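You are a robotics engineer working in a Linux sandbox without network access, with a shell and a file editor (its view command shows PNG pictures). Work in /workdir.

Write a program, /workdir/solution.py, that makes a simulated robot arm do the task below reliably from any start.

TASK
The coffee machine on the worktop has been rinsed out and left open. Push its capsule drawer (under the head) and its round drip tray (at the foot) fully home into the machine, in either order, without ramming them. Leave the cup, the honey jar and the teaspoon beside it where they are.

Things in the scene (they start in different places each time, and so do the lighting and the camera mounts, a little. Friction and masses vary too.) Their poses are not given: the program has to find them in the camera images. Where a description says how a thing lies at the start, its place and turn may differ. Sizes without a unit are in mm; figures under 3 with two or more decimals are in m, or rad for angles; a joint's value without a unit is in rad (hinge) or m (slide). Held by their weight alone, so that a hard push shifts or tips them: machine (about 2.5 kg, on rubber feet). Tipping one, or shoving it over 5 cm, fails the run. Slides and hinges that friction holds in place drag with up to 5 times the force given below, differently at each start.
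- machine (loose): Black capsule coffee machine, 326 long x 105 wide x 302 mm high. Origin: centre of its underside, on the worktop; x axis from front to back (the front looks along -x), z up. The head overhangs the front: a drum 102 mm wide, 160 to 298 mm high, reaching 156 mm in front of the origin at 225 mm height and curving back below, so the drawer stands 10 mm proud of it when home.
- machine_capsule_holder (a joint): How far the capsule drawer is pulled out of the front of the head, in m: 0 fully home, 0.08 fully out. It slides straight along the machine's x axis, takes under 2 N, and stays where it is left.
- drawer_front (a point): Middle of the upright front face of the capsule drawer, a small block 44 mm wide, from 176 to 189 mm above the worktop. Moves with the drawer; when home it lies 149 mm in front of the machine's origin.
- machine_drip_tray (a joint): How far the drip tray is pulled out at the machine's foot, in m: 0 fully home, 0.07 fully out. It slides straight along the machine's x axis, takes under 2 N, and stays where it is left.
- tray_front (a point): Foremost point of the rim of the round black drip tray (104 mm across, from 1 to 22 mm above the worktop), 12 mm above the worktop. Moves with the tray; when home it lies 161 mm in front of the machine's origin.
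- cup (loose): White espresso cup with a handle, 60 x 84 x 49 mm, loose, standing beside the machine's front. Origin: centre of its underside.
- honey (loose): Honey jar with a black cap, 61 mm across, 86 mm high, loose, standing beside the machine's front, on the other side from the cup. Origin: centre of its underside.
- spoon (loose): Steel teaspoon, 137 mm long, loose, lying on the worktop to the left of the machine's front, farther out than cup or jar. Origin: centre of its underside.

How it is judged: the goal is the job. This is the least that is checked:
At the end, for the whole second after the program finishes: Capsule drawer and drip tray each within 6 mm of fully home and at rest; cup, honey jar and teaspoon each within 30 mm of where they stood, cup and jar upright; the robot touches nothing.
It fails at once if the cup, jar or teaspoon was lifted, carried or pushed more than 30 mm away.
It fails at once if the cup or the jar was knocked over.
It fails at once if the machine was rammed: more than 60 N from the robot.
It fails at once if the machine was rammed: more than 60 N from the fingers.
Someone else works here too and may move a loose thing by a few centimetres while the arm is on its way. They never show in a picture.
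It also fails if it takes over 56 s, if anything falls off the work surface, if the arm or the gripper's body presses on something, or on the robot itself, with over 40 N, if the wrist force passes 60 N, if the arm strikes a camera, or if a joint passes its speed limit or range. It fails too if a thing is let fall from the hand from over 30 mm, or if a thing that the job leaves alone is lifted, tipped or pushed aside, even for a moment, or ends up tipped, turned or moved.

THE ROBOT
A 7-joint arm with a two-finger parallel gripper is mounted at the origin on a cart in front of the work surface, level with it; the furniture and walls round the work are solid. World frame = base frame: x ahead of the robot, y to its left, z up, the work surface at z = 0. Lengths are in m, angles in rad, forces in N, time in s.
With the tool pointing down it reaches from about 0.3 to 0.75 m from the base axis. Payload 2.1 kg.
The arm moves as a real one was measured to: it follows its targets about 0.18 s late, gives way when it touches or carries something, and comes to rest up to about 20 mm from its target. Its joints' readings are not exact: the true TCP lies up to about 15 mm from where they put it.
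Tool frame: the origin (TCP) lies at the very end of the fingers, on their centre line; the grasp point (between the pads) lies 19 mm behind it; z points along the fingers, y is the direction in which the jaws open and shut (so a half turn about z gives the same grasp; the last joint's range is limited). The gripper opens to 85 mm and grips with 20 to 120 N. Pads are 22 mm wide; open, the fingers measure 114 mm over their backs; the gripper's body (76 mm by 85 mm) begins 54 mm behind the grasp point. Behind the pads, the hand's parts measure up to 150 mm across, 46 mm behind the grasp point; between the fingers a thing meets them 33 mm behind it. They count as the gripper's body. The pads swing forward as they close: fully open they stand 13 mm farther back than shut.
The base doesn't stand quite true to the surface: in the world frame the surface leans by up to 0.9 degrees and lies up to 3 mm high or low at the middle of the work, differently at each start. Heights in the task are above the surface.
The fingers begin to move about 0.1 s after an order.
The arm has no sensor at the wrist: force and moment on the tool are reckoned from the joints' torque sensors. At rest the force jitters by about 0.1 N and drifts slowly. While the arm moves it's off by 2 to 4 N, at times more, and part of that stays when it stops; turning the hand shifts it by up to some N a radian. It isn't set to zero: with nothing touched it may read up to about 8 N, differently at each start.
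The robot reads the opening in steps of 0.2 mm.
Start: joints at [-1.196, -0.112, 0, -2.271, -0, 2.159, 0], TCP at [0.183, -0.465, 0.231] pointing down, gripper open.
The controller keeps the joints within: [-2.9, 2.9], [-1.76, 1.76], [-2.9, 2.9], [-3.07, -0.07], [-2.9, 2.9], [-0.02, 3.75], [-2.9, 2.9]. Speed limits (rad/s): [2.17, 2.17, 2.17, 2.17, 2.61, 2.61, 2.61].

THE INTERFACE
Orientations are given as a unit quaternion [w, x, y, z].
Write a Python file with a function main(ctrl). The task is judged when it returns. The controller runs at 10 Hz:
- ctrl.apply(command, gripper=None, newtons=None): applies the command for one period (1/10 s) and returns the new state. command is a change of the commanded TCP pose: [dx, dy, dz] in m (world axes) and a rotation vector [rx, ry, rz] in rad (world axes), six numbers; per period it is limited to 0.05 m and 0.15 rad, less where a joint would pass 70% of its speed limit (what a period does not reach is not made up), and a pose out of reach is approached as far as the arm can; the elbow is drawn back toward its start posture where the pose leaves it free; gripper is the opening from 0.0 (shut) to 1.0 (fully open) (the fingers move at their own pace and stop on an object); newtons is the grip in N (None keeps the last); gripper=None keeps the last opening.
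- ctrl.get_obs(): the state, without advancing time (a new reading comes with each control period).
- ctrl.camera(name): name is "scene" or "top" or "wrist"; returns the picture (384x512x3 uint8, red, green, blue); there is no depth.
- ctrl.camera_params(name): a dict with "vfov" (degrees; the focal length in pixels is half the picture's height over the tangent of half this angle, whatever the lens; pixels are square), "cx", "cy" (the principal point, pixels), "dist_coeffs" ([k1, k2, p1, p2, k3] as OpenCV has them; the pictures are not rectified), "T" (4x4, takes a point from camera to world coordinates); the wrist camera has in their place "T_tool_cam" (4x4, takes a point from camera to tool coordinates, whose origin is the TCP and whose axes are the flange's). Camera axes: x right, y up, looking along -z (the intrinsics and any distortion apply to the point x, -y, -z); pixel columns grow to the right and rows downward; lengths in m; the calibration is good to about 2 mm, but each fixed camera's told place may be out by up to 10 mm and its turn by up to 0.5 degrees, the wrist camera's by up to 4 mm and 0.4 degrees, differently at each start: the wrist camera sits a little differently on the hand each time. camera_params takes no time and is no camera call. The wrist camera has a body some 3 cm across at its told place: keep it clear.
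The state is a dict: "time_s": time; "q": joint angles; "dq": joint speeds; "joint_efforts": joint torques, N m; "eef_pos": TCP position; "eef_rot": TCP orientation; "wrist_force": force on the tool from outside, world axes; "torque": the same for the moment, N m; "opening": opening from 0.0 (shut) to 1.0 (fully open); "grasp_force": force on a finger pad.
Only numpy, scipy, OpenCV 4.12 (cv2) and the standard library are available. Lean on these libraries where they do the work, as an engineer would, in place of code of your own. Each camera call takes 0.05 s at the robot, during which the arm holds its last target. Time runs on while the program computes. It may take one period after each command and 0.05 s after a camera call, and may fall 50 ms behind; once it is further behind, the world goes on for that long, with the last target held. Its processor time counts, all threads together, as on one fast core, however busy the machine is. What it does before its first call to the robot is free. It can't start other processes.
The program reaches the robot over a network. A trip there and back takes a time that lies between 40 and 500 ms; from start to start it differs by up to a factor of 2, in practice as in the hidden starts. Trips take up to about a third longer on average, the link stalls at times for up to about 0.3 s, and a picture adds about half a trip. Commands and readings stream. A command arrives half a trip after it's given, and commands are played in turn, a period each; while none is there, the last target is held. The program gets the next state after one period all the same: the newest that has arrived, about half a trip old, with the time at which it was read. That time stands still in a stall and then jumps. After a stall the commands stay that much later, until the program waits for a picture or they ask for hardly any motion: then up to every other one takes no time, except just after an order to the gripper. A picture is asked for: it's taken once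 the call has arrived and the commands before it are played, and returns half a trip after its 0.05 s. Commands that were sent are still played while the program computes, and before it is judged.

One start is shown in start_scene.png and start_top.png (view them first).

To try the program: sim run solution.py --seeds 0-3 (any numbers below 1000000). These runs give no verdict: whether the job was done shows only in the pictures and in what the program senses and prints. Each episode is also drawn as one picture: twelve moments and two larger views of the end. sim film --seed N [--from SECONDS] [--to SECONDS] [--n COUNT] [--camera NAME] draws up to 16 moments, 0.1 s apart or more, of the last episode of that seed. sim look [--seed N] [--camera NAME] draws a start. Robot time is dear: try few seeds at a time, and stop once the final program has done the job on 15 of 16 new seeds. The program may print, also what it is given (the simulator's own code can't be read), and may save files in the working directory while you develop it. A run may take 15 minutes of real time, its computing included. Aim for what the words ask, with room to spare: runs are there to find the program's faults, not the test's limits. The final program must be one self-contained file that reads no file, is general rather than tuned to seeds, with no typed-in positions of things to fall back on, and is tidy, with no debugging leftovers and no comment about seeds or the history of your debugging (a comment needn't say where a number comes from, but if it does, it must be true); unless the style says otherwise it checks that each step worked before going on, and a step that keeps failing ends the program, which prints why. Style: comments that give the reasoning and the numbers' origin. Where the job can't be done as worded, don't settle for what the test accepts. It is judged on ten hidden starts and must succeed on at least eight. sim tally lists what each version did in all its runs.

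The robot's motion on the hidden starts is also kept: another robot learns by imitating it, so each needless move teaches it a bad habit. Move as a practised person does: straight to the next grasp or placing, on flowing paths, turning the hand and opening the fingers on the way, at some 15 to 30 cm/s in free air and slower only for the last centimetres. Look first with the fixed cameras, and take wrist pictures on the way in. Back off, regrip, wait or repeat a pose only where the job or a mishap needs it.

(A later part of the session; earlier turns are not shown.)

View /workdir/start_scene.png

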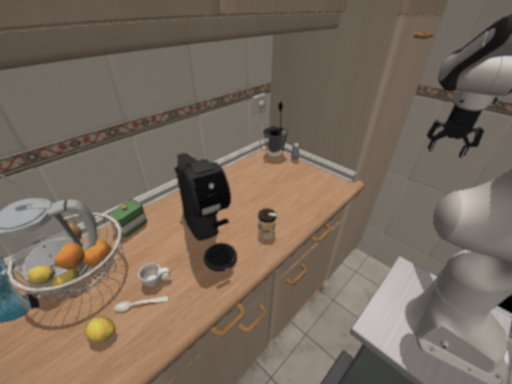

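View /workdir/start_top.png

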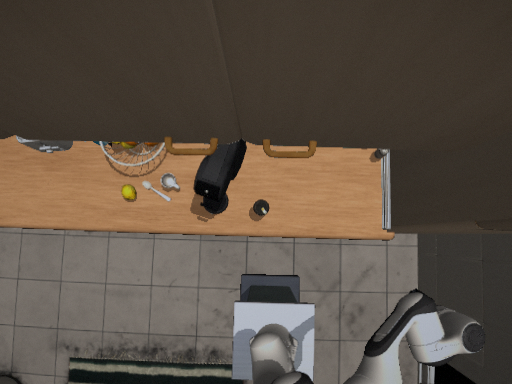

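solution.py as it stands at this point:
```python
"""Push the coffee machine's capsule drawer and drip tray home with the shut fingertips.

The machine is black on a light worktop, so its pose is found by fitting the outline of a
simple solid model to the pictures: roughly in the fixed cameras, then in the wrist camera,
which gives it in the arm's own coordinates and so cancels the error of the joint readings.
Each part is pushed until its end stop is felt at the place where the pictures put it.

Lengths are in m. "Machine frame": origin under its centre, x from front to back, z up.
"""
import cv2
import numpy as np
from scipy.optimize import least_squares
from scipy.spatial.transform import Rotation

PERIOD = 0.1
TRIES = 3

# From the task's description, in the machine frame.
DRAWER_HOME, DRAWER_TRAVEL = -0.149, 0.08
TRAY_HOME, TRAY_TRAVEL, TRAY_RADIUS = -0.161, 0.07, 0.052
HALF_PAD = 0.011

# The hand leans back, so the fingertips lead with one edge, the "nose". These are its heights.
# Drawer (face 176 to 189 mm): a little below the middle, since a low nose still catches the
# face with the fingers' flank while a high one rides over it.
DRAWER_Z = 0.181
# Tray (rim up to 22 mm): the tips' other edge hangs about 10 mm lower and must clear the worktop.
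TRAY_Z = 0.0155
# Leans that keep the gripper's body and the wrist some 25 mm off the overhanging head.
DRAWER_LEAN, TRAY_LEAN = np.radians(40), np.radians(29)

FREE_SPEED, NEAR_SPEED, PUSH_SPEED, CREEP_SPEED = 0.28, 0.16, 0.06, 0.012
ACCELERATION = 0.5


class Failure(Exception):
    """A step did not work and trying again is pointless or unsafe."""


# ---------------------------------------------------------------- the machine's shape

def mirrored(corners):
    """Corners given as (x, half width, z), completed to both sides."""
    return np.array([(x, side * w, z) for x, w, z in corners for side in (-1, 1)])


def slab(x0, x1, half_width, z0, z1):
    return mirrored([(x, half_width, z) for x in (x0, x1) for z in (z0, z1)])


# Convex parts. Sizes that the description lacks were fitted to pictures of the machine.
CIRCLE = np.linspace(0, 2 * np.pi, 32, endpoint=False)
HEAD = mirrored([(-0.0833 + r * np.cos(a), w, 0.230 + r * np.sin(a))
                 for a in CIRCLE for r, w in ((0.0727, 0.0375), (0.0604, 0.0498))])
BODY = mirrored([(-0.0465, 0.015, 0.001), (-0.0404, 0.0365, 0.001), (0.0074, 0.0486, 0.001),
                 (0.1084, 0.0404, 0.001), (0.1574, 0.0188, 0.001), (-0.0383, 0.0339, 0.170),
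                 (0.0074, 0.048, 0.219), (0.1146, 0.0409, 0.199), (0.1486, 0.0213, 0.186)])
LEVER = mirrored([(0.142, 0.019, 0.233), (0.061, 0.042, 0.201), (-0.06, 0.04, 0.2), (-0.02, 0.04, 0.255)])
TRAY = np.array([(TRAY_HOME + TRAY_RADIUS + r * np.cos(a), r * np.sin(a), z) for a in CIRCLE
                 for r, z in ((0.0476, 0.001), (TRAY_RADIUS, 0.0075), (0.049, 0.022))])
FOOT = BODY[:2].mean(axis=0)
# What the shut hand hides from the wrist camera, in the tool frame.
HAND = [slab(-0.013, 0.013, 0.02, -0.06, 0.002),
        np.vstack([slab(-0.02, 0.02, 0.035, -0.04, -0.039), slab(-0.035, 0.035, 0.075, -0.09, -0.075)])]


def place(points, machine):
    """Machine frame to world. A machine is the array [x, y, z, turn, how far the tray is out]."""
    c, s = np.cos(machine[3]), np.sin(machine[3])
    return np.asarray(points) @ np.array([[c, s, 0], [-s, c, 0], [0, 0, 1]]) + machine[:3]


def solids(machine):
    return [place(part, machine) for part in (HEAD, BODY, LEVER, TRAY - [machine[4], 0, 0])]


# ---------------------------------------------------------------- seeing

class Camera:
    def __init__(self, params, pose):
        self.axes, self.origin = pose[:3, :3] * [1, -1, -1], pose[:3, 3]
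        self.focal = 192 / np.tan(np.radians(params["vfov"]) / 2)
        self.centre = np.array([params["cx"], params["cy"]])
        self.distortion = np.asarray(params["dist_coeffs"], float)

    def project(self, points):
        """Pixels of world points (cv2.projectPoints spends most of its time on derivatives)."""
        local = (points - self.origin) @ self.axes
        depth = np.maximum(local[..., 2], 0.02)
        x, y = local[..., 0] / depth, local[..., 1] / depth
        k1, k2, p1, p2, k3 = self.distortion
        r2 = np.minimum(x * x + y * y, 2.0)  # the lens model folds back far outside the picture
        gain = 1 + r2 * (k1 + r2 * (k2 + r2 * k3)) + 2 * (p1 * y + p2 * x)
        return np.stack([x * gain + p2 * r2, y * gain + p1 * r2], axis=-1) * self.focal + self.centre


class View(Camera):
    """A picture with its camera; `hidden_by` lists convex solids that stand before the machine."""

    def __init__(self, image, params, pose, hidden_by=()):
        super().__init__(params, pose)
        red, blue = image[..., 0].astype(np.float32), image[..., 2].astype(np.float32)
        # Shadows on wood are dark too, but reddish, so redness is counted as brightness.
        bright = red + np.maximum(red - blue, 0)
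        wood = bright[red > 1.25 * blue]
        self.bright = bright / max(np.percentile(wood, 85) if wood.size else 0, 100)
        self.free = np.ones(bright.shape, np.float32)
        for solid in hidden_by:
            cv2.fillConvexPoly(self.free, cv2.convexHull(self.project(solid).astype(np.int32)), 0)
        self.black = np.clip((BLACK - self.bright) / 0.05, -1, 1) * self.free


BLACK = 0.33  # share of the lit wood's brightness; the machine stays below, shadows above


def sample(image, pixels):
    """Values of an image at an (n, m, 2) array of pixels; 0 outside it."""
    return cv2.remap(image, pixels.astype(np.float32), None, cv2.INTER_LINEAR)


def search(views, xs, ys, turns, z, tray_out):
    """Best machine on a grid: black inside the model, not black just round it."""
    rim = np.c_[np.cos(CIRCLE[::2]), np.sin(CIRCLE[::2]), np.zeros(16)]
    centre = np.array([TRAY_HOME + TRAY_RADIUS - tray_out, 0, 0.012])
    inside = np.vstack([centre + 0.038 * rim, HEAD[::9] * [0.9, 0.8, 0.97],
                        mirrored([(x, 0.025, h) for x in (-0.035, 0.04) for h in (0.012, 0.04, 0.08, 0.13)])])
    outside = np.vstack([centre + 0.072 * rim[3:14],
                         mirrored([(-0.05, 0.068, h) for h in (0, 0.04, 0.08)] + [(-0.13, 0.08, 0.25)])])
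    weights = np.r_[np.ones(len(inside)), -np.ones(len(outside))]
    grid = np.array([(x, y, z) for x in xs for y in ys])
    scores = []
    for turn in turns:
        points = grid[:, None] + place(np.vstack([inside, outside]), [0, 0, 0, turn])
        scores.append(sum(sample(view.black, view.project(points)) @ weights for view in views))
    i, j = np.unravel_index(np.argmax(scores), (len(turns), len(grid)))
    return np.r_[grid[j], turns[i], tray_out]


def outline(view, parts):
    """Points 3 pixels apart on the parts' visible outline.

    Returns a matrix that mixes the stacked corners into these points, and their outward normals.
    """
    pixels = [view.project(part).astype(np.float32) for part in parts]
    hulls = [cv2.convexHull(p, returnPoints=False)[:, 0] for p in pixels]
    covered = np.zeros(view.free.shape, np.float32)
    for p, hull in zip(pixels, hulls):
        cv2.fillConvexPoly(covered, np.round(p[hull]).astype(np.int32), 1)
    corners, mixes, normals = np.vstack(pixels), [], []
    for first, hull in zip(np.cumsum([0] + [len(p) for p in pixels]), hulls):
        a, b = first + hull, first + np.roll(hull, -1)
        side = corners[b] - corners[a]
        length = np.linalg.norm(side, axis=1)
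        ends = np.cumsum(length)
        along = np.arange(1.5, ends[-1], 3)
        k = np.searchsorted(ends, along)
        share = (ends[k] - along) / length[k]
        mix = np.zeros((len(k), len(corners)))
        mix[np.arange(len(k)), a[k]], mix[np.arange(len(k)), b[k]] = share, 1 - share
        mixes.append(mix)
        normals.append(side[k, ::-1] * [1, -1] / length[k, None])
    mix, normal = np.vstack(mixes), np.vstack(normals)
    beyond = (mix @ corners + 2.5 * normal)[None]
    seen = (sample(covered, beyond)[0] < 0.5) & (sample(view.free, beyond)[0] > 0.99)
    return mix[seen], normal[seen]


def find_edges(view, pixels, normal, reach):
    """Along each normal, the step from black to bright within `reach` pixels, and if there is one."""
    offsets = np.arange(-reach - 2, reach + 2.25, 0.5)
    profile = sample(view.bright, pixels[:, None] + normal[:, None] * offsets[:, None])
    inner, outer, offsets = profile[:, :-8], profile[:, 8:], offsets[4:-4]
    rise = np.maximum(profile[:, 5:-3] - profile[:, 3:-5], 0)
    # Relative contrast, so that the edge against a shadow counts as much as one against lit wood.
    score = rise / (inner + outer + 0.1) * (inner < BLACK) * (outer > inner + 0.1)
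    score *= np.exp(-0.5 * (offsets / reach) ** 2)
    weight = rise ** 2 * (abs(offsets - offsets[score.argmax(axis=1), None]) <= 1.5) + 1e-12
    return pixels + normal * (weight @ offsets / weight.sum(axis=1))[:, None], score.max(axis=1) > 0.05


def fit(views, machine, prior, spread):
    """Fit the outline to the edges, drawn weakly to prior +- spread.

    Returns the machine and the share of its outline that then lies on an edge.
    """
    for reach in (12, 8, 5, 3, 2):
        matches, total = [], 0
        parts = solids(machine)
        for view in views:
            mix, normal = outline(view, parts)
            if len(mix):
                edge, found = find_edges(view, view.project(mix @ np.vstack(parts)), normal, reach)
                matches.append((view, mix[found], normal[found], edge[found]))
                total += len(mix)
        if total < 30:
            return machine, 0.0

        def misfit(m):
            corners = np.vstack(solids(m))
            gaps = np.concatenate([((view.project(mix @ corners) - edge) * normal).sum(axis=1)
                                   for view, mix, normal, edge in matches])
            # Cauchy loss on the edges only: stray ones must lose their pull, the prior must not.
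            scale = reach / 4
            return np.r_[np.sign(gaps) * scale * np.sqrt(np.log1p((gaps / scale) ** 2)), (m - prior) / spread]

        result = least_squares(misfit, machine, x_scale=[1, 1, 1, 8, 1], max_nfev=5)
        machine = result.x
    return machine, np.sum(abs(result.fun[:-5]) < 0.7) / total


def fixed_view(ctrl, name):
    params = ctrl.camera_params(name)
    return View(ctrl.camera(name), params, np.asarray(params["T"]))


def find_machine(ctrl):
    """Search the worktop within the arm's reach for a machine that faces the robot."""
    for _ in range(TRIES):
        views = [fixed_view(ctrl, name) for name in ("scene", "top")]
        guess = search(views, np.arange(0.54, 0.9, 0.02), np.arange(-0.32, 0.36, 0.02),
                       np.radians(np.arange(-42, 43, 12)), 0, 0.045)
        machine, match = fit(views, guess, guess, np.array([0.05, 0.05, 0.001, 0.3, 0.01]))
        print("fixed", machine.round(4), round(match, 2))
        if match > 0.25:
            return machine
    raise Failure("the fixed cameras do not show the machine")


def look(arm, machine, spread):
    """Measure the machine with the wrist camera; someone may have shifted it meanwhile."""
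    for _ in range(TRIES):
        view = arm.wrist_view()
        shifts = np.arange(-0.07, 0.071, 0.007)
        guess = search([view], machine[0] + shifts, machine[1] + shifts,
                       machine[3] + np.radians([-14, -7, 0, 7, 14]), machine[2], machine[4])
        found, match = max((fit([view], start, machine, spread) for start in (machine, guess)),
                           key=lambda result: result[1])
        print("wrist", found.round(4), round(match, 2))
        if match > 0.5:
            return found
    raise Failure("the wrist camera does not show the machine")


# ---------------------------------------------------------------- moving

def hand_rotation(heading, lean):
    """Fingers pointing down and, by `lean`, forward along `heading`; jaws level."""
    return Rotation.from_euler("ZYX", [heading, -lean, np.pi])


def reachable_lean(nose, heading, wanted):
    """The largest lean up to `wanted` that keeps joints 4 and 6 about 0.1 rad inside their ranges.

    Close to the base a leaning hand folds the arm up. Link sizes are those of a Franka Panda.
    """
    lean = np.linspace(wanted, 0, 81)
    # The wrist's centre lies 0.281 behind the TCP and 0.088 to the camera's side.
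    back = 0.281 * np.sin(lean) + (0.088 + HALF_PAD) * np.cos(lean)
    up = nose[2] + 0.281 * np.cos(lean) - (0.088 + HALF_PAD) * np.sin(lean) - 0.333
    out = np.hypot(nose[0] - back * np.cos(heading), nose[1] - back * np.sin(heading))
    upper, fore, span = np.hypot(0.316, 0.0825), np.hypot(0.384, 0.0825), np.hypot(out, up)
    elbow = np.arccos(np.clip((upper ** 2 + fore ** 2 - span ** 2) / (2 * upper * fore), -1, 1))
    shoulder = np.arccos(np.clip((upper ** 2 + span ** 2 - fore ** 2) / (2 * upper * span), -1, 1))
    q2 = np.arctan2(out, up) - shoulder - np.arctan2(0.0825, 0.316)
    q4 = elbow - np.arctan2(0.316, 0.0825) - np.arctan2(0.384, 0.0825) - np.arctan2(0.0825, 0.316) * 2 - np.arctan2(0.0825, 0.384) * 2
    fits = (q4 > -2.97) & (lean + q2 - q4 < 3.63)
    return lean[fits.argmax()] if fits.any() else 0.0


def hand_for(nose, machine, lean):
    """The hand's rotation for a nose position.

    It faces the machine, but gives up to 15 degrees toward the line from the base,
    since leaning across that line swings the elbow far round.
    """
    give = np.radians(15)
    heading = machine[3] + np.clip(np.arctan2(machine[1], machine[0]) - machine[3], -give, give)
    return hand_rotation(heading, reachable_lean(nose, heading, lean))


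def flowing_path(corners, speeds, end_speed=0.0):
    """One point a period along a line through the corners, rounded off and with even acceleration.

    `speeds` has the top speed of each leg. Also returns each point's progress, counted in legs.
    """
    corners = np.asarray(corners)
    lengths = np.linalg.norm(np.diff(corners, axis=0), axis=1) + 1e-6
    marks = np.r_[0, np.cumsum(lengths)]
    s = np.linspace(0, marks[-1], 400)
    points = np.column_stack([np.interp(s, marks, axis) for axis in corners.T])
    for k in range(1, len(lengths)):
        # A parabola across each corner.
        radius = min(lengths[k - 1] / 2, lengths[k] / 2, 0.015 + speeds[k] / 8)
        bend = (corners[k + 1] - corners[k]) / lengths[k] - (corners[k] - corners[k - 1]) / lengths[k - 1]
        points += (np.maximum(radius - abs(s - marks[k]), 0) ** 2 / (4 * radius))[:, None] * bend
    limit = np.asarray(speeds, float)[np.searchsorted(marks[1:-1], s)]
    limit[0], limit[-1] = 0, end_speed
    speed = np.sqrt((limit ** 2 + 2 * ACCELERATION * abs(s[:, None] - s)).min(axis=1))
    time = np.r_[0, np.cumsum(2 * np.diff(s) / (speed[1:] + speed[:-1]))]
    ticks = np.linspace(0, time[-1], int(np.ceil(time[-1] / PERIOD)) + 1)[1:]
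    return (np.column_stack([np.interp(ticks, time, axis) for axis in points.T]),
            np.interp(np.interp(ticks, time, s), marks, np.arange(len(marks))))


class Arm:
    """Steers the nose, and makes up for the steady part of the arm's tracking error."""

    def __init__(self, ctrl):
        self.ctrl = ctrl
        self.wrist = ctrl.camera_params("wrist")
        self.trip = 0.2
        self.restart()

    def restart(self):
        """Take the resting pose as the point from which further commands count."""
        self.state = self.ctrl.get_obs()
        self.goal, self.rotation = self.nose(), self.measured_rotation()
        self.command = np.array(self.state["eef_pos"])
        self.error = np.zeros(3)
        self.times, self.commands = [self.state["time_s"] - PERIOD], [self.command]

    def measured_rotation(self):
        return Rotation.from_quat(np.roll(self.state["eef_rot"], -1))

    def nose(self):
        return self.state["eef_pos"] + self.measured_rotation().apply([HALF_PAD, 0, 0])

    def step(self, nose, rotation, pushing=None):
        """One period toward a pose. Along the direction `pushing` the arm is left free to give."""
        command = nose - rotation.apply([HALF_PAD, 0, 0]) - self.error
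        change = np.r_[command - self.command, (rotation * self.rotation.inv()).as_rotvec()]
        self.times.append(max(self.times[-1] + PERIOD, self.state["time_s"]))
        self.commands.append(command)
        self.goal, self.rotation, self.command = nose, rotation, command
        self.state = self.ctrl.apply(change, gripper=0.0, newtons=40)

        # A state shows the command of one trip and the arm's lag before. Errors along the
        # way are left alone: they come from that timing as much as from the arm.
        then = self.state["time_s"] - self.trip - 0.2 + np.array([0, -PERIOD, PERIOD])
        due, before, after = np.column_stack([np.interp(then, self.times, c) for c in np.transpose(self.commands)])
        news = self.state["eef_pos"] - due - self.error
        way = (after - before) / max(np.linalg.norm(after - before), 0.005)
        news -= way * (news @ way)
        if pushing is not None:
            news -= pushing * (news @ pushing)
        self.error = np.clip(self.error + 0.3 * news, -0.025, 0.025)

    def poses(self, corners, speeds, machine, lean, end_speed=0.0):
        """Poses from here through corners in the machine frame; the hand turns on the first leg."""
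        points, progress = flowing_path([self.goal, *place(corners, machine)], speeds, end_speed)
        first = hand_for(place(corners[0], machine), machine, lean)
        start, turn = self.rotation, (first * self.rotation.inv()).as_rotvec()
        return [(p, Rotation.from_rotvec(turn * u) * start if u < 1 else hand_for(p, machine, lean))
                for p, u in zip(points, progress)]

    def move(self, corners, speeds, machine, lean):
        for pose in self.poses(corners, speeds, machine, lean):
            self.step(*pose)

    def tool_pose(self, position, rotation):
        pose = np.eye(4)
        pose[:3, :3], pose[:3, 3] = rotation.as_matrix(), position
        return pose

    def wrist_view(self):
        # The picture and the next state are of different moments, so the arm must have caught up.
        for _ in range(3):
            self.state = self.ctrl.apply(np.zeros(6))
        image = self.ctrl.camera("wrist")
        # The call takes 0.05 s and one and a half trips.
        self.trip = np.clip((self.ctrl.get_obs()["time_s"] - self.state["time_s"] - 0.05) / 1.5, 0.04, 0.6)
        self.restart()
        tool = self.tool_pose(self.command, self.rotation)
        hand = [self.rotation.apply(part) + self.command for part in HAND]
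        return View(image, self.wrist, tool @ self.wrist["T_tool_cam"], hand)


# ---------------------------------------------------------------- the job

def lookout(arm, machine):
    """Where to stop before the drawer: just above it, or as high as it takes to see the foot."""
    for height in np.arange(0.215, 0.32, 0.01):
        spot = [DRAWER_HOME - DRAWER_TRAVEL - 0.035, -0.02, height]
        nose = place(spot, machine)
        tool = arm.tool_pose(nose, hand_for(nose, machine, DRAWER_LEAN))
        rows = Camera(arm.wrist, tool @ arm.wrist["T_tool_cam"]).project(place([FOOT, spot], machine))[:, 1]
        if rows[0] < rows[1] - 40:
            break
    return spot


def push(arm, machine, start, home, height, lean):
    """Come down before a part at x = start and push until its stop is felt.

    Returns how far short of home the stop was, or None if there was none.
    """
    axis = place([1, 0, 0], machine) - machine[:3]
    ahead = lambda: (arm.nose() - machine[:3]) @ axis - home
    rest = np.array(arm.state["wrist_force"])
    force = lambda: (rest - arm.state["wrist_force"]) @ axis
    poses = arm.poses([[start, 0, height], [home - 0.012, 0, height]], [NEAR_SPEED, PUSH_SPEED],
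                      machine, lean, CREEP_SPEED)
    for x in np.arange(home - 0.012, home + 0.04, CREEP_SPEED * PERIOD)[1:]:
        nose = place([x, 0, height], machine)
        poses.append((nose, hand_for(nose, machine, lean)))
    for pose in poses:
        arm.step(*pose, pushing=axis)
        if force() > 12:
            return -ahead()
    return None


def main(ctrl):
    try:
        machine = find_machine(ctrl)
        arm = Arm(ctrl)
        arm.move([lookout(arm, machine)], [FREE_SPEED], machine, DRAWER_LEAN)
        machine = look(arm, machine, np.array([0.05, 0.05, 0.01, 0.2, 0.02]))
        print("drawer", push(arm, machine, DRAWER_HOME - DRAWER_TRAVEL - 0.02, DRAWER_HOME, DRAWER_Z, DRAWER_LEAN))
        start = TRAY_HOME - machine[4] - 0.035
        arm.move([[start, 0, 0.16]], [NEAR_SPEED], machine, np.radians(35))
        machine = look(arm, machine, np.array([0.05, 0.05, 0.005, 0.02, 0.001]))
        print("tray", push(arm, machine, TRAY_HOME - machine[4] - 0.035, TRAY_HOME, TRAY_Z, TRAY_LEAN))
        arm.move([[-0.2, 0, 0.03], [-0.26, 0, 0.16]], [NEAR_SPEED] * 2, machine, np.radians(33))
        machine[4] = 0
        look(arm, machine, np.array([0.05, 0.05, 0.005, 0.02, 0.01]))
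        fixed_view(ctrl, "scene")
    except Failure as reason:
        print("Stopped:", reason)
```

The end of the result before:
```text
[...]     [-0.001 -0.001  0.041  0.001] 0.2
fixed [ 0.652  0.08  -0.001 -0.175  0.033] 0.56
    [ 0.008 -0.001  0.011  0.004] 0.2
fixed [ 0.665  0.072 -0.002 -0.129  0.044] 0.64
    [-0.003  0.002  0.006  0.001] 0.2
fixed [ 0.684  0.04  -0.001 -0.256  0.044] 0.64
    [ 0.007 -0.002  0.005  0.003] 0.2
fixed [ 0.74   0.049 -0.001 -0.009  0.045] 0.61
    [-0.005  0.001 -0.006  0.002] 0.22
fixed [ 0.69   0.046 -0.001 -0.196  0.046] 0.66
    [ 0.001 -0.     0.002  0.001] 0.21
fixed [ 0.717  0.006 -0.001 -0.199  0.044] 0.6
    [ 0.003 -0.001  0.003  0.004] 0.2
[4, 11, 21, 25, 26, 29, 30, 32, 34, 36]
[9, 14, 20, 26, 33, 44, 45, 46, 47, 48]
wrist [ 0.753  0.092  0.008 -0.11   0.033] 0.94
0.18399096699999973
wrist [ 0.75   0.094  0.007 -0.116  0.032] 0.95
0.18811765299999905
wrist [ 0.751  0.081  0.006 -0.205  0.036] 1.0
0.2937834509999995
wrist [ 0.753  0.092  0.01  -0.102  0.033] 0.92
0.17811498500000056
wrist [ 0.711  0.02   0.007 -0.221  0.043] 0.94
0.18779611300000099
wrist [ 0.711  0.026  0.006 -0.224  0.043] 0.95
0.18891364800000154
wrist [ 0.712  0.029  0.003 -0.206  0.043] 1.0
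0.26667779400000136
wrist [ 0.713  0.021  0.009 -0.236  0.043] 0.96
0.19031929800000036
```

```bash
cd /workdir; cat > t2.py <<'E'
from solution import *
import solution as S, cam, emu, kin
np.set_printoptions(precision=2,suppress=True,linewidth=200)
class C:
    def __init__(s):
        s.q=kin.q0.copy();T=kin.frames(s.q)[-1];s.p=T[:3,3].copy();s.R=Rotation.from_matrix(T[:3,:3]);s.t=0;s.Q=[s.q];s.P=[s.p]
    def get_obs(s): return dict(time_s=s.t,eef_pos=s.p.copy(),eef_rot=np.roll(s.R.as_quat(),1),wrist_force=np.zeros(3))
    def camera_params(s,n): return cam.D[0][n+'_p']
    def apply(s,c,**k):
        s.p=s.p+c[:3];s.R=Rotation.from_rotvec(c[3:])*s.R;s.t+=.1;s.q=emu.step(s.q,s.p,s.R.as_matrix(),.06);s.Q.append(s.q);s.P.append(s.p);return s.get_obs()
S.Arm.restart0=S.Arm.restart
for x in(.61,.68,.77):
  for y,yaw in((-.12,-.3),(-.12,.2),(0,0),(0,-.4),(.13,-.45),(.13,.15)):
    m=np.array([x,y,0,yaw,.055]);c=C();arm=Arm(c);arm.trip=-.2
    lo=lookout(arm,m);arm.move([lo],[FREE_SPEED],m,DRAWER_LEAN);n1=len(c.Q)
    arm.move([[-.25,0,DRAWER_Z],[-.149,0,DRAWER_Z]],[.16,.06],m,DRAWER_LEAN);l1=np.degrees(np.arccos(-arm.rotation.as_matrix()[2,2]))
    arm.move([[-.25,0,.16]],[.16],m,np.radians(35))
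    arm.move([[-.25,0,TRAY_Z],[-.161,0,TRAY_Z]],[.16,.06],m,TRAY_LEAN);l2=np.degrees(np.arccos(-arm.rotation.as_matrix()[2,2]))
    Q=np.array(c.Q);V=abs(np.diff(Q,axis=0))*10/[2.17,2.17,2.17,2.17,2.61,2.61,2.61]
    print(x,y,yaw,'lookz',round(lo[2],3),'lean %d %d'%(l1,l2),'q4 %.2f q6 %.2f'%(Q[:,3].min(),Q[:,5].max()),'v %.2f %.2f'%(V[:n1].max(),V[n1:].max()),abs(Q).max(0)[[0,2,4,6]])
E
python3 t2.py
```

```text
0.61 -0.12 -0.3 lookz 0.275 lean 34 26 q4 -3.00 q6 3.26 v 0.34 1.92 [1.31 0.92 2.43 2.23]
0.61 -0.12 0.2 lookz 0.215 lean 40 27 q4 -3.04 q6 3.65 v 0.35 1.64 [1.8  2.12 0.6  1.06]
0.61 0 0 lookz 0.285 lean 31 25 q4 -2.99 q6 3.69 v 0.35 1.83 [1.2  1.   1.21 1.01]
0.61 0 -0.4 lookz 0.255 lean 39 27 q4 -3.06 q6 3.62 v 0.36 1.90 [2.02 2.19 0.48 0.91]
0.61 0.13 -0.45 lookz 0.215 lean 39 29 q4 -3.25 q6 3.36 v 0.49 0.54 [1.66 2.28 0.52 1.01]
0.61 0.13 0.15 lookz 0.275 lean 34 26 q4 -2.99 q6 3.26 v 0.34 2.06 [1.2  0.99 2.43 2.18]
0.68 -0.12 -0.3 lookz 0.235 lean 40 29 q4 -2.97 q6 3.66 v 0.31 0.94 [1.2  0.74 0.54 0.38]
0.68 -0.12 0.2 lookz 0.215 lean 40 29 q4 -2.97 q6 3.62 v 0.63 1.14 [2.04 2.25 0.82 1.18]
0.68 0 0 lookz 0.235 lean 39 29 q4 -2.99 q6 3.63 v 0.31 0.52 [1.2  0.33 0.5  0.37]
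0.68 0 -0.4 lookz 0.215 lean 39 29 q4 -3.09 q6 3.59 v 0.34 1.01 [2.22 2.33 0.51 0.94]
0.68 0.13 -0.45 lookz 0.215 lean 39 29 q4 -3.14 q6 3.30 v 0.36 0.45 [1.91 2.43 0.49 0.86]
0.68 0.13 0.15 lookz 0.235 lean 39 29 q4 -3.01 q6 3.64 v 0.32 0.63 [1.2  0.37 0.56 0.39]
0.77 -0.12 -0.3 lookz 0.215 lean 40 29 q4 -2.92 q6 3.57 v 0.34 0.32 [1.2  0.44 0.75 0.52]
0.77 -0.12 0.2 lookz 0.215 lean 40 29 q4 -2.73 q6 3.16 v 0.59 0.45 [1.2  0.45 2.11 2.27]
0.77 0 0 lookz 0.215 lean 39 29 q4 -2.95 q6 3.60 v 0.50 0.65 [1.2  0.51 0.61 0.51]
0.77 0 -0.4 lookz 0.215 lean 39 29 q4 -2.99 q6 3.46 v 0.41 0.75 [2.59 2.66 0.43 0.82]
0.77 0.13 -0.45 lookz 0.215 lean 39 29 q4 -3.01 q6 3.21 v 0.46 0.36 [2.13 2.58 0.43 0.76]
0.77 0.13 0.15 lookz 0.215 lean 40 29 q4 -2.99 q6 3.58 v 0.49 0.64 [1.2  0.56 0.65 0.52]
```

```bash
cd /workdir; cat > patch_t2.py <<'E'
s=open('t2.py').read()
s=s.replace("S.Arm.restart0=S.Arm.restart","""import sys
G=np.radians(float(sys.argv[1]));OFF=np.radians(float(sys.argv[2]))
def hf(nose,machine,lean):
    h=machine[3]+np.clip(np.arctan2(nose[1],nose[0])+OFF-machine[3],-G,G)
    return hand_rotation(h,reachable_lean(nose,h,lean))
S.hand_for=hf""")
open('t3.py','w').write(s)
E
python3 patch_t2.py; for a in "90 0" "25 0" "0 0" "90 -12"; do (OMP_NUM_THREADS=1 python3 t3.py $a > "/tmp/o_$a" &) ; done; sleep 25; tail -n 20 /tmp/o_*
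```

```text
==> /tmp/o_0 0 <==
0.61 -0.12 -0.3 lookz 0.275 lean 35 26 q4 -3.00 q6 3.28 v 0.35 2.46 [1.28 0.92 2.31 2.22]
0.61 -0.12 0.2 lookz 0.215 lean 39 29 q4 -3.07 q6 3.48 v 0.49 0.73 [1.65 2.14 0.76 1.54]
0.61 0 0 lookz 0.285 lean 31 25 q4 -2.99 q6 3.69 v 0.35 1.83 [1.2  1.   1.21 1.01]
0.61 0 -0.4 lookz 0.215 lean 39 29 q4 -3.19 q6 3.48 v 0.41 0.81 [1.83 2.17 0.45 1.05]
0.61 0.13 -0.45 lookz 0.215 lean 39 29 q4 -3.20 q6 3.13 v 0.46 0.40 [1.47 2.23 0.5  1.15]
0.61 0.13 0.15 lookz 0.275 lean 35 26 q4 -2.99 q6 3.27 v 0.34 2.67 [1.2  1.01 2.34 2.15]
0.68 -0.12 -0.3 lookz 0.225 lean 40 29 q4 -2.98 q6 3.66 v 0.31 2.77 [2.5  2.3  0.64 0.95]
0.68 -0.12 0.2 lookz 0.215 lean 39 29 q4 -2.83 q6 2.98 v 0.52 0.33 [1.2  0.33 1.89 2.42]
0.68 0 0 lookz 0.235 lean 39 29 q4 -2.99 q6 3.63 v 0.31 0.52 [1.2  0.33 0.5  0.37]
0.68 0 -0.4 lookz 0.215 lean 39 29 q4 -3.13 q6 3.41 v 0.36 0.61 [2.07 2.33 0.41 0.97]
0.68 0.13 -0.45 lookz 0.215 lean 39 29 q4 -3.10 q6 3.06 v 0.36 0.34 [1.65 2.29 0.59 1.06]
0.68 0.13 0.15 lookz 0.225 lean 39 28 q4 -3.01 q6 3.66 v 0.32 0.72 [1.2  0.61 0.51 0.34]
0.77 -0.12 -0.3 lookz 0.215 lean 40 29 q4 -2.92 q6 3.54 v 0.30 1.11 [2.83 2.64 0.63 0.91]
0.77 -0.12 0.2 lookz 0.215 lean 39 29 q4 -2.68 q6 3.16 v 0.54 0.24 [1.2  0.49 1.64 2.15]
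0.77 0 0 lookz 0.215 lean 39 29 q4 -2.95 q6 3.60 v 0.50 0.65 [1.2  0.51 0.61 0.51]
0.77 0 -0.4 lookz 0.215 lean 39 29 q4 -2.96 q6 3.30 v 0.46 0.45 [2.32 2.54 0.34 0.78]
0.77 0.13 -0.45 lookz 0.215 lean 39 29 q4 -2.98 q6 2.95 v 0.41 0.25 [1.78 2.27 0.83 1.  ]
0.77 0.13 0.15 lookz 0.215 lean 39 28 q4 -2.99 q6 3.58 v 0.45 0.47 [1.2  0.52 0.63 0.47]

==> /tmp/o_25 0 <==
0.61 -0.12 -0.3 lookz 0.275 lean 34 26 q4 -2.99 q6 3.64 v 0.34 1.67 [1.2  0.73 0.77 0.6 ]
0.61 -0.12 0.2 lookz 0.225 lean 39 27 q4 -3.01 q6 3.76 v 0.33 3.27 [1.89 2.18 0.8  1.01]
0.61 0 0 lookz 0.285 lean 31 25 q4 -2.99 q6 3.69 v 0.36 1.83 [1.2  1.   1.2  1.01]
0.61 0 -0.4 lookz 0.265 lean 35 26 q4 -3.01 q6 3.70 v 0.35 3.52 [2.15 2.26 0.63 0.82]
0.61 0.13 -0.45 lookz 0.215 lean 39 28 q4 -3.28 q6 3.49 v 0.51 0.67 [1.76 2.28 0.54 0.95]
0.61 0.13 0.15 lookz 0.275 lean 34 26 q4 -2.99 q6 3.65 v 0.34 2.59 [1.2  0.87 1.45 1.24]
0.68 -0.12 -0.3 lookz 0.235 lean 39 29 q4 -2.98 q6 3.63 v 0.30 0.43 [1.2  0.29 0.44 0.32]
0.68 -0.12 0.2 lookz 0.215 lean 39 29 q4 -2.97 q6 3.64 v 0.46 0.50 [1.2  0.63 0.6  0.69]
0.68 0 0 lookz 0.235 lean 39 29 q4 -2.99 q6 3.63 v 0.31 0.51 [1.2  0.32 0.49 0.36]
0.68 0 -0.4 lookz 0.215 lean 39 29 q4 -3.04 q6 3.68 v 0.32 2.56 [2.31 2.31 0.73 0.92]
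0.68 0.13 -0.45 lookz 0.215 lean 39 28 q4 -3.16 q6 3.42 v 0.37 0.59 [2.05 2.46 0.52 0.85]
0.68 0.13 0.15 lookz 0.235 lean 39 29 q4 -3.01 q6 3.64 v 0.32 0.70 [1.2  0.36 0.57 0.43]
0.77 -0.12 -0.3 lookz 0.215 lean 40 29 q4 -2.91 q6 3.57 v 0.42 0.57 [1.2  0.47 0.55 0.41]
0.77 -0.12 0.2 lookz 0.215 lean 39 29 q4 -2.77 q6 3.74 v 0.95 1.49 [2.63 2.7  1.33 1.59]
0.77 0 0 lookz 0.215 lean 39 29 q4 -2.95 q6 3.60 v 0.42 0.69 [1.2  0.54 0.56 0.41]
0.77 0 -0.4 lookz 0.215 lean 39 29 q4 -2.99 q6 3.55 v 0.32 1.12 [2.75 2.71 0.82 0.92]
0.77 0.13 -0.45 lookz 0.215 lean 39 28 q4 -3.02 q6 3.32 v 0.51 0.48 [2.36 2.72 0.48 0.6 ]
0.77 0.13 0.15 lookz 0.215 lean 40 29 q4 -2.99 q6 3.58 v 0.42 0.74 [1.2  0.59 0.61 0.44]

==> /tmp/o_90 -12 <==
0.61 -0.12 -0.3 lookz 0.275 lean 37 26 q4 -3.01 q6 3.65 v 0.35 3.52 [2.42 2.3  0.51 0.86]
0.61 -0.12 0.2 lookz 0.215 lean 39 27 q4 -3.02 q6 3.65 v 0.33 3.57 [2.59 2.2  0.55 0.92]
0.61 0 0 lookz 0.275 lean 33 26 q4 -3.00 q6 3.19 v 0.36 2.24 [1.2  0.84 2.28 2.27]
0.61 0 -0.4 lookz 0.255 lean 38 27 q4 -3.02 q6 3.65 v 0.35 3.64 [2.07 2.26 0.51 0.87]
0.61 0.13 -0.45 lookz 0.215 lean 40 29 q4 -3.16 q6 3.64 v 0.40 2.22 [1.88 2.29 0.6  0.9 ]
0.61 0.13 0.15 lookz 0.265 lean 37 26 q4 -3.01 q6 3.64 v 0.35 3.46 [2.05 2.31 0.48 0.83]
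0.68 -0.12 -0.3 lookz 0.225 lean 40 29 q4 -2.98 q6 3.64 v 0.32 2.51 [2.48 2.3  0.59 0.96]
0.68 -0.12 0.2 lookz 0.215 lean 39 28 q4 -2.99 q6 3.64 v 0.35 1.97 [2.66 2.33 0.61 0.98]
0.68 0 0 lookz 0.225 lean 40 28 q4 -2.99 q6 3.65 v 0.32 3.00 [2.31 2.28 0.56 0.93]
0.68 0 -0.4 lookz 0.215 lean 39 28 q4 -3.05 q6 3.64 v 0.32 2.07 [2.24 2.32 0.58 0.94]
0.68 0.13 -0.45 lookz 0.215 lean 39 29 q4 -3.18 q6 3.58 v 0.40 1.32 [2.14 2.45 0.59 0.91]
0.68 0.13 0.15 lookz 0.215 lean 40 28 q4 -3.04 q6 3.64 v 0.33 2.53 [2.15 2.32 0.56 0.93]
0.77 -0.12 -0.3 lookz 0.215 lean 39 28 q4 -2.92 q6 3.54 v 0.33 1.14 [2.81 2.63 0.59 0.91]
0.77 -0.12 0.2 lookz 0.215 lean 39 28 q4 -2.79 q6 3.50 v 0.53 0.94 [2.98 2.68 0.56 0.88]
0.77 0 0 lookz 0.215 lean 40 28 q4 -2.96 q6 3.56 v 0.31 1.26 [2.64 2.58 0.6  0.92]
0.77 0 -0.4 lookz 0.215 lean 39 29 q4 -2.99 q6 3.51 v 0.33 0.98 [2.61 2.66 0.55 0.87]
0.77 0.13 -0.45 lookz 0.215 lean 39 29 q4 -3.03 q6 3.42 v 0.51 0.94 [2.5  2.79 0.55 0.68]
0.77 0.13 0.15 lookz 0.215 lean 40 29 q4 -3.00 q6 3.54 v 0.31 1.16 [2.52 2.63 0.57 0.89]

==> /tmp/o_90 0 <==
0.61 -0.12 -0.3 lookz 0.275 lean 34 26 q4 -2.99 q6 3.64 v 0.34 1.67 [1.2  0.73 0.77 0.6 ]
0.61 -0.12 0.2 lookz 0.215 lean 38 27 q4 -3.00 q6 3.63 v 0.32 0.99 [1.2  0.26 0.31 0.23]
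0.61 0 0 lookz 0.285 lean 31 25 q4 -2.99 q6 3.69 v 0.36 1.83 [1.2  1.   1.2  1.01]
0.61 0 -0.4 lookz 0.255 lean 35 26 q4 -3.00 q6 3.70 v 0.34 2.20 [1.2  1.05 1.27 1.04]
0.61 0.13 -0.45 lookz 0.215 lean 40 29 q4 -3.13 q6 3.64 v 0.39 0.45 [1.2  0.45 0.72 0.54]
0.61 0.13 0.15 lookz 0.275 lean 34 26 q4 -2.99 q6 3.65 v 0.34 2.59 [1.2  0.87 1.45 1.24]
0.68 -0.12 -0.3 lookz 0.235 lean 39 29 q4 -2.98 q6 3.63 v 0.30 0.43 [1.2  0.29 0.44 0.32]
0.68 -0.12 0.2 lookz 0.215 lean 39 29 q4 -2.96 q6 3.63 v 0.33 0.39 [1.2  0.29 0.37 0.26]
0.68 0 0 lookz 0.235 lean 39 29 q4 -2.99 q6 3.63 v 0.31 0.51 [1.2  0.32 0.49 0.36]
0.68 0 -0.4 lookz 0.215 lean 39 29 q4 -3.02 q6 3.64 v 0.32 0.56 [1.2  0.36 0.57 0.43]
0.68 0.13 -0.45 lookz 0.215 lean 39 29 q4 -3.17 q6 3.62 v 0.43 1.11 [1.2  0.79 0.67 0.46]
0.68 0.13 0.15 lookz 0.235 lean 39 29 q4 -3.01 q6 3.64 v 0.32 0.70 [1.2  0.36 0.57 0.43]
0.77 -0.12 -0.3 lookz 0.215 lean 40 29 q4 -2.91 q6 3.57 v 0.42 0.57 [1.2  0.47 0.55 0.41]
0.77 -0.12 0.2 lookz 0.215 lean 39 29 q4 -2.79 q6 3.53 v 0.42 0.36 [1.2  0.28 0.49 0.38]
0.77 0 0 lookz 0.215 lean 39 29 q4 -2.95 q6 3.60 v 0.42 0.69 [1.2  0.54 0.56 0.41]
0.77 0 -0.4 lookz 0.215 lean 39 28 q4 -2.98 q6 3.54 v 0.42 0.65 [1.2  0.52 0.63 0.45]
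0.77 0.13 -0.45 lookz 0.215 lean 39 29 q4 -3.02 q6 3.45 v 0.44 0.96 [1.2  0.47 0.69 0.52]
0.77 0.13 0.15 lookz 0.215 lean 40 29 q4 -2.99 q6 3.58 v 0.42 0.74 [1.2  0.59 0.61 0.44]
```

```bash
cd /workdir; python3 - <<'E'
s=open('solution.py').read()
i=s.index('# ---------------------------------------------------------------- moving')
s=s[:i]+'''# ---------------------------------------------------------------- moving

def hand_rotation(tcp, lean, roll):
    """Fingers pointing down and, by `lean`, away from the base.

    Leaning this way keeps the arm in one upright plane; any other way swings the elbow far round.
    """
    return Rotation.from_euler("ZYZ", [np.arctan2(tcp[1], tcp[0]), np.pi - lean, roll + np.pi])


def square_roll(tcp, lean, machine):
    """The roll about the fingers that sets the hand's broad side square to the machine's axis."""
    skew = np.arctan2(tcp[1], tcp[0]) - machine[3]
    return np.arctan2(np.sin(skew), np.cos(skew) * np.cos(lean))


def plane_joints(tcp, lean):
    """Joints 2, 4 and 6 for a TCP and a lean. Link sizes are those of a Franka Panda."""
    # The wrist's centre lies 0.281 behind the TCP and 0.088 to the side; the shoulder is 0.333 high.
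    out = np.hypot(tcp[0], tcp[1]) - 0.281 * np.sin(lean) - 0.088 * np.cos(lean)
    up = tcp[2] + 0.281 * np.cos(lean) - 0.088 * np.sin(lean) - 0.333
    upper, fore, span = np.hypot(0.316, 0.0825), np.hypot(0.384, 0.0825), np.hypot(out, up)
    elbow = np.arccos(np.clip((upper ** 2 + fore ** 2 - span ** 2) / (2 * upper * fore), -1, 1))
    shoulder = np.arccos(np.clip((upper ** 2 + span ** 2 - fore ** 2) / (2 * upper * span), -1, 1))
    q2 = np.arctan2(out, up) - shoulder - np.arctan2(0.0825, 0.316)
    q4 = elbow - np.pi - np.arctan2(0.0825, 0.316) - np.arctan2(0.0825, 0.384)
    return np.array([q2, q4, lean + q2 - q4])


def reachable_lean(tcp, wanted):
    """The largest lean up to `wanted` that keeps joints 4 and 6 at least 0.1 rad inside their ranges."""
    leans = np.linspace(wanted, 0, 300)
    _, q4, q6 = plane_joints(tcp, leans)
    fits = (q4 > -2.96) & (q6 < 3.63)
    return leans[fits.argmax()] if fits.any() else 0.0


def rounded_line(corners):
    """100 points along a line with its corners rounded off, and each one's progress counted in legs."""
    legs = np.diff(corners, axis=0)
    lengths = np.linalg.norm(legs, axis=1) + 1e-6
    marks = np.r_[0, np.cumsum(lengths)]
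    s = np.linspace(0, marks[-1], 100)
    points = interpolate(s, marks, corners)
    for k in range(1, len(legs)):
        radius = min(lengths[k - 1] / 2, lengths[k] / 2, 0.025)
        bend = legs[k] / lengths[k] - legs[k - 1] / lengths[k - 1]
        points += (np.maximum(radius - abs(s - marks[k]), 0) ** 2 / (4 * radius))[:, None] * bend
    return points, np.interp(s, marks, np.arange(len(marks)))


def interpolate(at, knots, rows):
    return np.column_stack([np.interp(at, knots, column) for column in np.transpose(rows)])


def plan(start, corners, speeds, lean, machine, end_speed=0.0):
    """Poses [x, y, z, lean, roll], one a period, from `start` through corners in the machine frame.

    `speeds` has each leg's top speed. The hand turns to its new attitude during the first leg.
    """
    points, progress = rounded_line(np.vstack([start[:3], place(corners, machine)]))
    blend = np.minimum(progress, 1)
    leans = [reachable_lean(p, start[3] + b * (lean - start[3])) for p, b in zip(points, blend)]
    leans = uniform_filter1d(leans, 7, mode="nearest")
    rolls = start[4] + blend * (square_roll(points.T, leans, machine) - start[4])

    ds = np.linalg.norm(np.diff(points, axis=0), axis=1) + 1e-9
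    s = np.r_[0, np.cumsum(ds)]
    joint_rate = abs(np.gradient(plane_joints(points.T, leans), s, axis=1)).max(axis=0)
    limit = np.minimum(np.take(speeds, progress.astype(int), mode="clip"), JOINT_SPEED / (joint_rate + 1e-6))
    limit[0], limit[-1] = 0, end_speed
    speed = np.sqrt((limit ** 2 + 2 * ACCELERATION * abs(s[:, None] - s)).min(axis=1))
    time = np.r_[0, np.cumsum(2 * ds / (speed[1:] + speed[:-1]))]
    ticks = np.linspace(0, time[-1], int(np.ceil(time[-1] / PERIOD)) + 1)[1:]
    return interpolate(ticks, time, np.c_[points, leans, rolls])


def transform(position, rotation):
    matrix = np.eye(4)
    matrix[:3, :3], matrix[:3, 3] = rotation.as_matrix(), position
    return matrix


class Arm:
    """Follows poses and makes up for the steady part of the arm's tracking error."""

    def __init__(self, ctrl):
        self.ctrl = ctrl
        self.wrist = ctrl.camera_params("wrist")
        self.trip = 0.2
        self.pose = np.zeros(5)  # the hand starts upright and unrolled
        self.rebase()

    def rebase(self):
        """Count further commands from where the arm has come to rest."""
        self.state = self.ctrl.get_obs()
        self.pose = np.r_[self.state["eef_pos"], self.pose[3:]]
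        self.rotation = Rotation.from_quat(np.roll(self.state["eef_rot"], -1))
        self.error = np.zeros(3)
        self.times, self.commands = [self.state["time_s"] - PERIOD], [self.pose[:3]]

    def step(self, pose, pushing=None):
        """One period toward a pose. Along the direction `pushing` the arm is left free to give."""
        command, rotation = pose[:3] - self.error, hand_rotation(pose[:3], *pose[3:])
        change = np.r_[command - self.commands[-1], (rotation * self.rotation.inv()).as_rotvec()]
        self.times.append(max(self.times[-1] + PERIOD, self.state["time_s"]))
        self.commands.append(command)
        self.pose, self.rotation = pose, rotation
        self.state = self.ctrl.apply(change, gripper=0.0, newtons=40)

        # A state shows the command of one trip and the arm's lag before. Errors along the
        # way are left alone: they come from that timing as much as from the arm.
        then = self.state["time_s"] - self.trip - 0.2 + np.array([0, -PERIOD, PERIOD])
        due, before, after = interpolate(then, self.times, self.commands)
        news = self.state["eef_pos"] - due - self.error
        way = (after - before) / max(np.linalg.norm(after - before), 0.005)
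        news -= way * (news @ way)
        if pushing is not None:
            news -= pushing * (news @ pushing)
        self.error = np.clip(self.error + 0.3 * news, -0.025, 0.025)

    def move(self, corners, speeds, lean, machine):
        for pose in plan(self.pose, corners, speeds, lean, machine):
            self.step(pose)

    def wrist_view(self):
        # The picture and the next state are of different moments, so the arm must have caught up.
        for _ in range(3):
            self.state = self.ctrl.apply(np.zeros(6))
        image = self.ctrl.camera("wrist")
        # The call takes 0.05 s and one and a half trips.
        self.trip = np.clip((self.ctrl.get_obs()["time_s"] - self.state["time_s"] - 0.05) / 1.5, 0.04, 0.6)
        self.rebase()
        hand = [self.rotation.apply(part) + self.pose[:3] for part in HAND]
        return View(image, self.wrist, transform(self.pose[:3], self.rotation) @ self.wrist["T_tool_cam"], hand)


# ---------------------------------------------------------------- the job

def lookout(arm, machine):
    """Where to stop before the drawer: just above it, or as high as it takes to see the foot."""
    for height in np.arange(0.21, 0.32, 0.01):
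        spot = [DRAWER_HOME - DRAWER_TRAVEL - 0.04, -0.02, height]
        tcp = place(spot, machine)
        lean = reachable_lean(tcp, DRAWER_LEAN)
        tool = transform(tcp, hand_rotation(tcp, lean, square_roll(tcp, lean, machine)))
        rows = Camera(arm.wrist, tool @ arm.wrist["T_tool_cam"]).project(place([FOOT, spot], machine))[:, 1]
        if rows[0] < rows[1] - 45:
            break
    return spot


def push(arm, machine, start, home, height, lean):
    """Come down before a part at x = start and push until its stop is felt.

    Returns how far short of home the stop was, or None if there was none.
    """
    axis = place([1, 0, 0], machine) - machine[:3]
    home -= NOSE
    ahead = lambda: (arm.state["eef_pos"] - machine[:3]) @ axis - home
    rest = np.array(arm.state["wrist_force"])
    force = lambda: (rest - arm.state["wrist_force"]) @ axis
    poses = plan(arm.pose, [[start - NOSE, 0, height], [home - 0.008, 0, height]], [NEAR_SPEED, PUSH_SPEED],
                 lean, machine, CREEP_SPEED)
    creep = poses[-1] + np.arange(0, 0.045, CREEP_SPEED * PERIOD)[1:, None] * np.r_[axis, 0, 0]
    for pose in np.vstack([poses, creep]):
        arm.step(pose, pushing=axis)
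        if force() > 12:
            return -ahead()
    return None


def main(ctrl):
    try:
        machine = find_machine(ctrl)
        arm = Arm(ctrl)
        arm.move([lookout(arm, machine)], [FREE_SPEED], DRAWER_LEAN, machine)
        machine = look(arm, machine, np.array([0.05, 0.05, 0.01, 0.2, 0.02]))
        print("drawer", push(arm, machine, DRAWER_HOME - DRAWER_TRAVEL - 0.015, DRAWER_HOME, DRAWER_Z, DRAWER_LEAN))
        start = TRAY_HOME - machine[4] - 0.045
        arm.move([[start, 0, 0.16]], [NEAR_SPEED], np.radians(35), machine)
        machine = look(arm, machine, np.array([0.05, 0.05, 0.005, 0.02, 0.001]))
        print("tray", push(arm, machine, TRAY_HOME - machine[4] - 0.035, TRAY_HOME, TRAY_Z, TRAY_LEAN))
        arm.move([[-0.21, 0, 0.03], [-0.26, 0, 0.16]], [NEAR_SPEED] * 2, np.radians(33), machine)
        machine[4] = 0
        look(arm, machine, np.array([0.05, 0.05, 0.005, 0.02, 0.01]))
        fixed_view(ctrl, "scene")
    except Failure as reason:
        print("Stopped:", reason)
'''
s=s.replace("HALF_PAD = 0.011\n","NOSE = 0.0095\n").replace("DRAWER_Z = 0.181","DRAWER_Z = 0.174").replace("TRAY_Z = 0.0155","TRAY_Z = 0.0105")
s=s.replace("ACCELERATION = 0.5","ACCELERATION = 0.5\nJOINT_SPEED = 0.9").replace("from scipy.optimize","from scipy.ndimage import uniform_filter1d\nfrom scipy.optimize")
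open('solution.py','w').write(s)
t=open('t2.py').read()
t=t.replace("S.Arm.restart0=S.Arm.restart","").replace("m,DRAWER_LEAN","DRAWER_LEAN,m").replace("m,TRAY_LEAN","TRAY_LEAN,m").replace("m,np.radians(35)","np.radians(35),m").replace("-.149,","-.158,").replace("-.161,","-.17,").replace("[-.25,","[-.26,")
t+="    print('      ysq',(arm.rotation.apply([0,1,0])@[np.cos(yaw),np.sin(yaw),0]).round(3),len(Q),V[n1:].max(0))\n"
open('t2.py','w').write(t)
E
python3 t2.py; python3 -c "
from solution import *
print(hand_rotation([.183,-.465],0,0).as_matrix())"
```

```text
0.61 -0.12 -0.3 lookz 0.28 lean 32 26 q4 -2.96 q6 3.66 v 0.41 1.86 [1.2  0.89 1.05 1.04]
      ysq 0.0 87 [1.58 0.33 1.68 0.18 1.86 0.34 1.4 ]
0.61 -0.12 0.2 lookz 0.3 lean 37 27 q4 -2.96 q6 3.63 v 0.40 0.43 [1.2  0.12 0.17 0.8 ]
      ysq -0.0 83 [0.22 0.33 0.36 0.06 0.43 0.35 0.32]
0.61 0 0 lookz 0.29 lean 29 25 q4 -2.96 q6 3.66 v 0.42 1.40 [1.2  0.88 1.02 0.82]
      ysq 0.0 88 [1.33 0.32 1.4  0.14 1.16 0.34 0.86]
0.61 0 -0.4 lookz 0.3 lean 34 26 q4 -2.96 q6 3.63 v 0.41 3.69 [1.2  0.72 0.93 1.16]
      ysq 0.0 92 [3.1  0.42 3.69 0.19 2.3  0.38 1.65]
0.61 0.13 -0.45 lookz 0.32 lean 40 28 q4 -2.96 q6 3.21 v 0.42 5.44 [1.2  1.27 2.82 1.64]
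      ysq 0.0 98 [3.15 0.8  4.18 1.18 4.57 0.49 5.44]
0.61 0.13 0.15 lookz 0.28 lean 33 26 q4 -2.96 q6 3.27 v 0.42 2.73 [1.2  1.03 2.39 2.19]
      ysq 0.0 91 [1.93 0.34 1.96 0.8  2.72 0.33 2.73]
0.68 -0.12 -0.3 lookz 0.24 lean 40 29 q4 -2.96 q6 3.63 v 0.35 0.50 [1.2  0.3  0.5  0.32]
      ysq 0.0 86 [0.46 0.35 0.5  0.18 0.33 0.34 0.25]
0.68 -0.12 0.2 lookz 0.25 lean 40 28 q4 -2.96 q6 3.64 v 0.34 1.00 [1.2  0.63 0.53 0.93]
      ysq 0.0 81 [0.91 0.38 1.   0.14 0.86 0.31 0.68]
0.68 0 0 lookz 0.25 lean 39 29 q4 -2.96 q6 3.63 v 0.36 0.45 [1.2  0.29 0.44 0.46]
      ysq 0.0 88 [0.39 0.35 0.45 0.17 0.32 0.34 0.23]
0.68 0 -0.4 lookz 0.26 lean 40 29 q4 -2.96 q6 3.63 v 0.35 1.40 [1.2  0.5  1.03 0.7 ]
      ysq 0.0 91 [1.35 0.32 1.4  0.16 0.74 0.32 0.59]
0.68 0.13 -0.45 lookz 0.32 lean 40 29 q4 -2.95 q6 3.22 v 0.38 1.47 [1.4  1.97 2.23 0.97]
      ysq 0.0 99 [0.99 0.44 0.88 0.42 1.39 0.32 1.47]
0.68 0.13 0.15 lookz 0.24 lean 40 28 q4 -2.96 q6 3.64 v 0.36 0.60 [1.2  0.35 0.58 0.48]
      ysq -0.0 90 [0.57 0.35 0.6  0.18 0.41 0.35 0.31]
0.77 -0.12 -0.3 lookz 0.21 lean 39 29 q4 -2.91 q6 3.57 v 0.40 0.70 [1.2  0.48 0.48 0.52]
      ysq -0.0 85 [0.39 0.26 0.5  0.2  0.7  0.16 0.59]
0.77 -0.12 0.2 lookz 0.23 lean 40 29 q4 -2.78 q6 3.52 v 0.30 0.43 [1.2  0.28 0.2  0.79]
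      ysq -0.0 82 [0.21 0.23 0.3  0.17 0.43 0.2  0.36]
0.77 0 0 lookz 0.21 lean 39 28 q4 -2.95 q6 3.59 v 0.37 0.78 [1.2  0.56 0.4  0.46]
      ysq 0.0 86 [0.43 0.29 0.58 0.2  0.78 0.17 0.64]
0.77 0 -0.4 lookz 0.21 lean 39 28 q4 -2.95 q6 3.54 v 0.50 0.92 [1.2  0.55 0.78 0.92]
      ysq 0.0 89 [0.83 0.26 0.92 0.17 0.92 0.16 0.77]
0.77 0.13 -0.45 lookz 0.3 lean 39 28 q4 -2.91 q6 3.45 v 0.32 3.15 [1.2  0.71 2.09 0.97]
      ysq 0.0 99 [1.32 0.41 1.4  0.98 3.02 0.23 3.15]
0.77 0.13 0.15 lookz 0.21 lean 39 28 q4 -2.96 q6 3.58 v 0.38 0.96 [1.2  0.62 0.43 0.49]
      ysq 0.0 89 [0.45 0.29 0.66 0.21 0.96 0.16 0.81]
[[ 3.66209532e-01 -9.30532417e-01  4.48477331e-17]
 [-9.30532417e-01 -3.66209532e-01 -1.13957355e-16]
 [ 1.22464680e-16  0.00000000e+00 -1.00000000e+00]]
```

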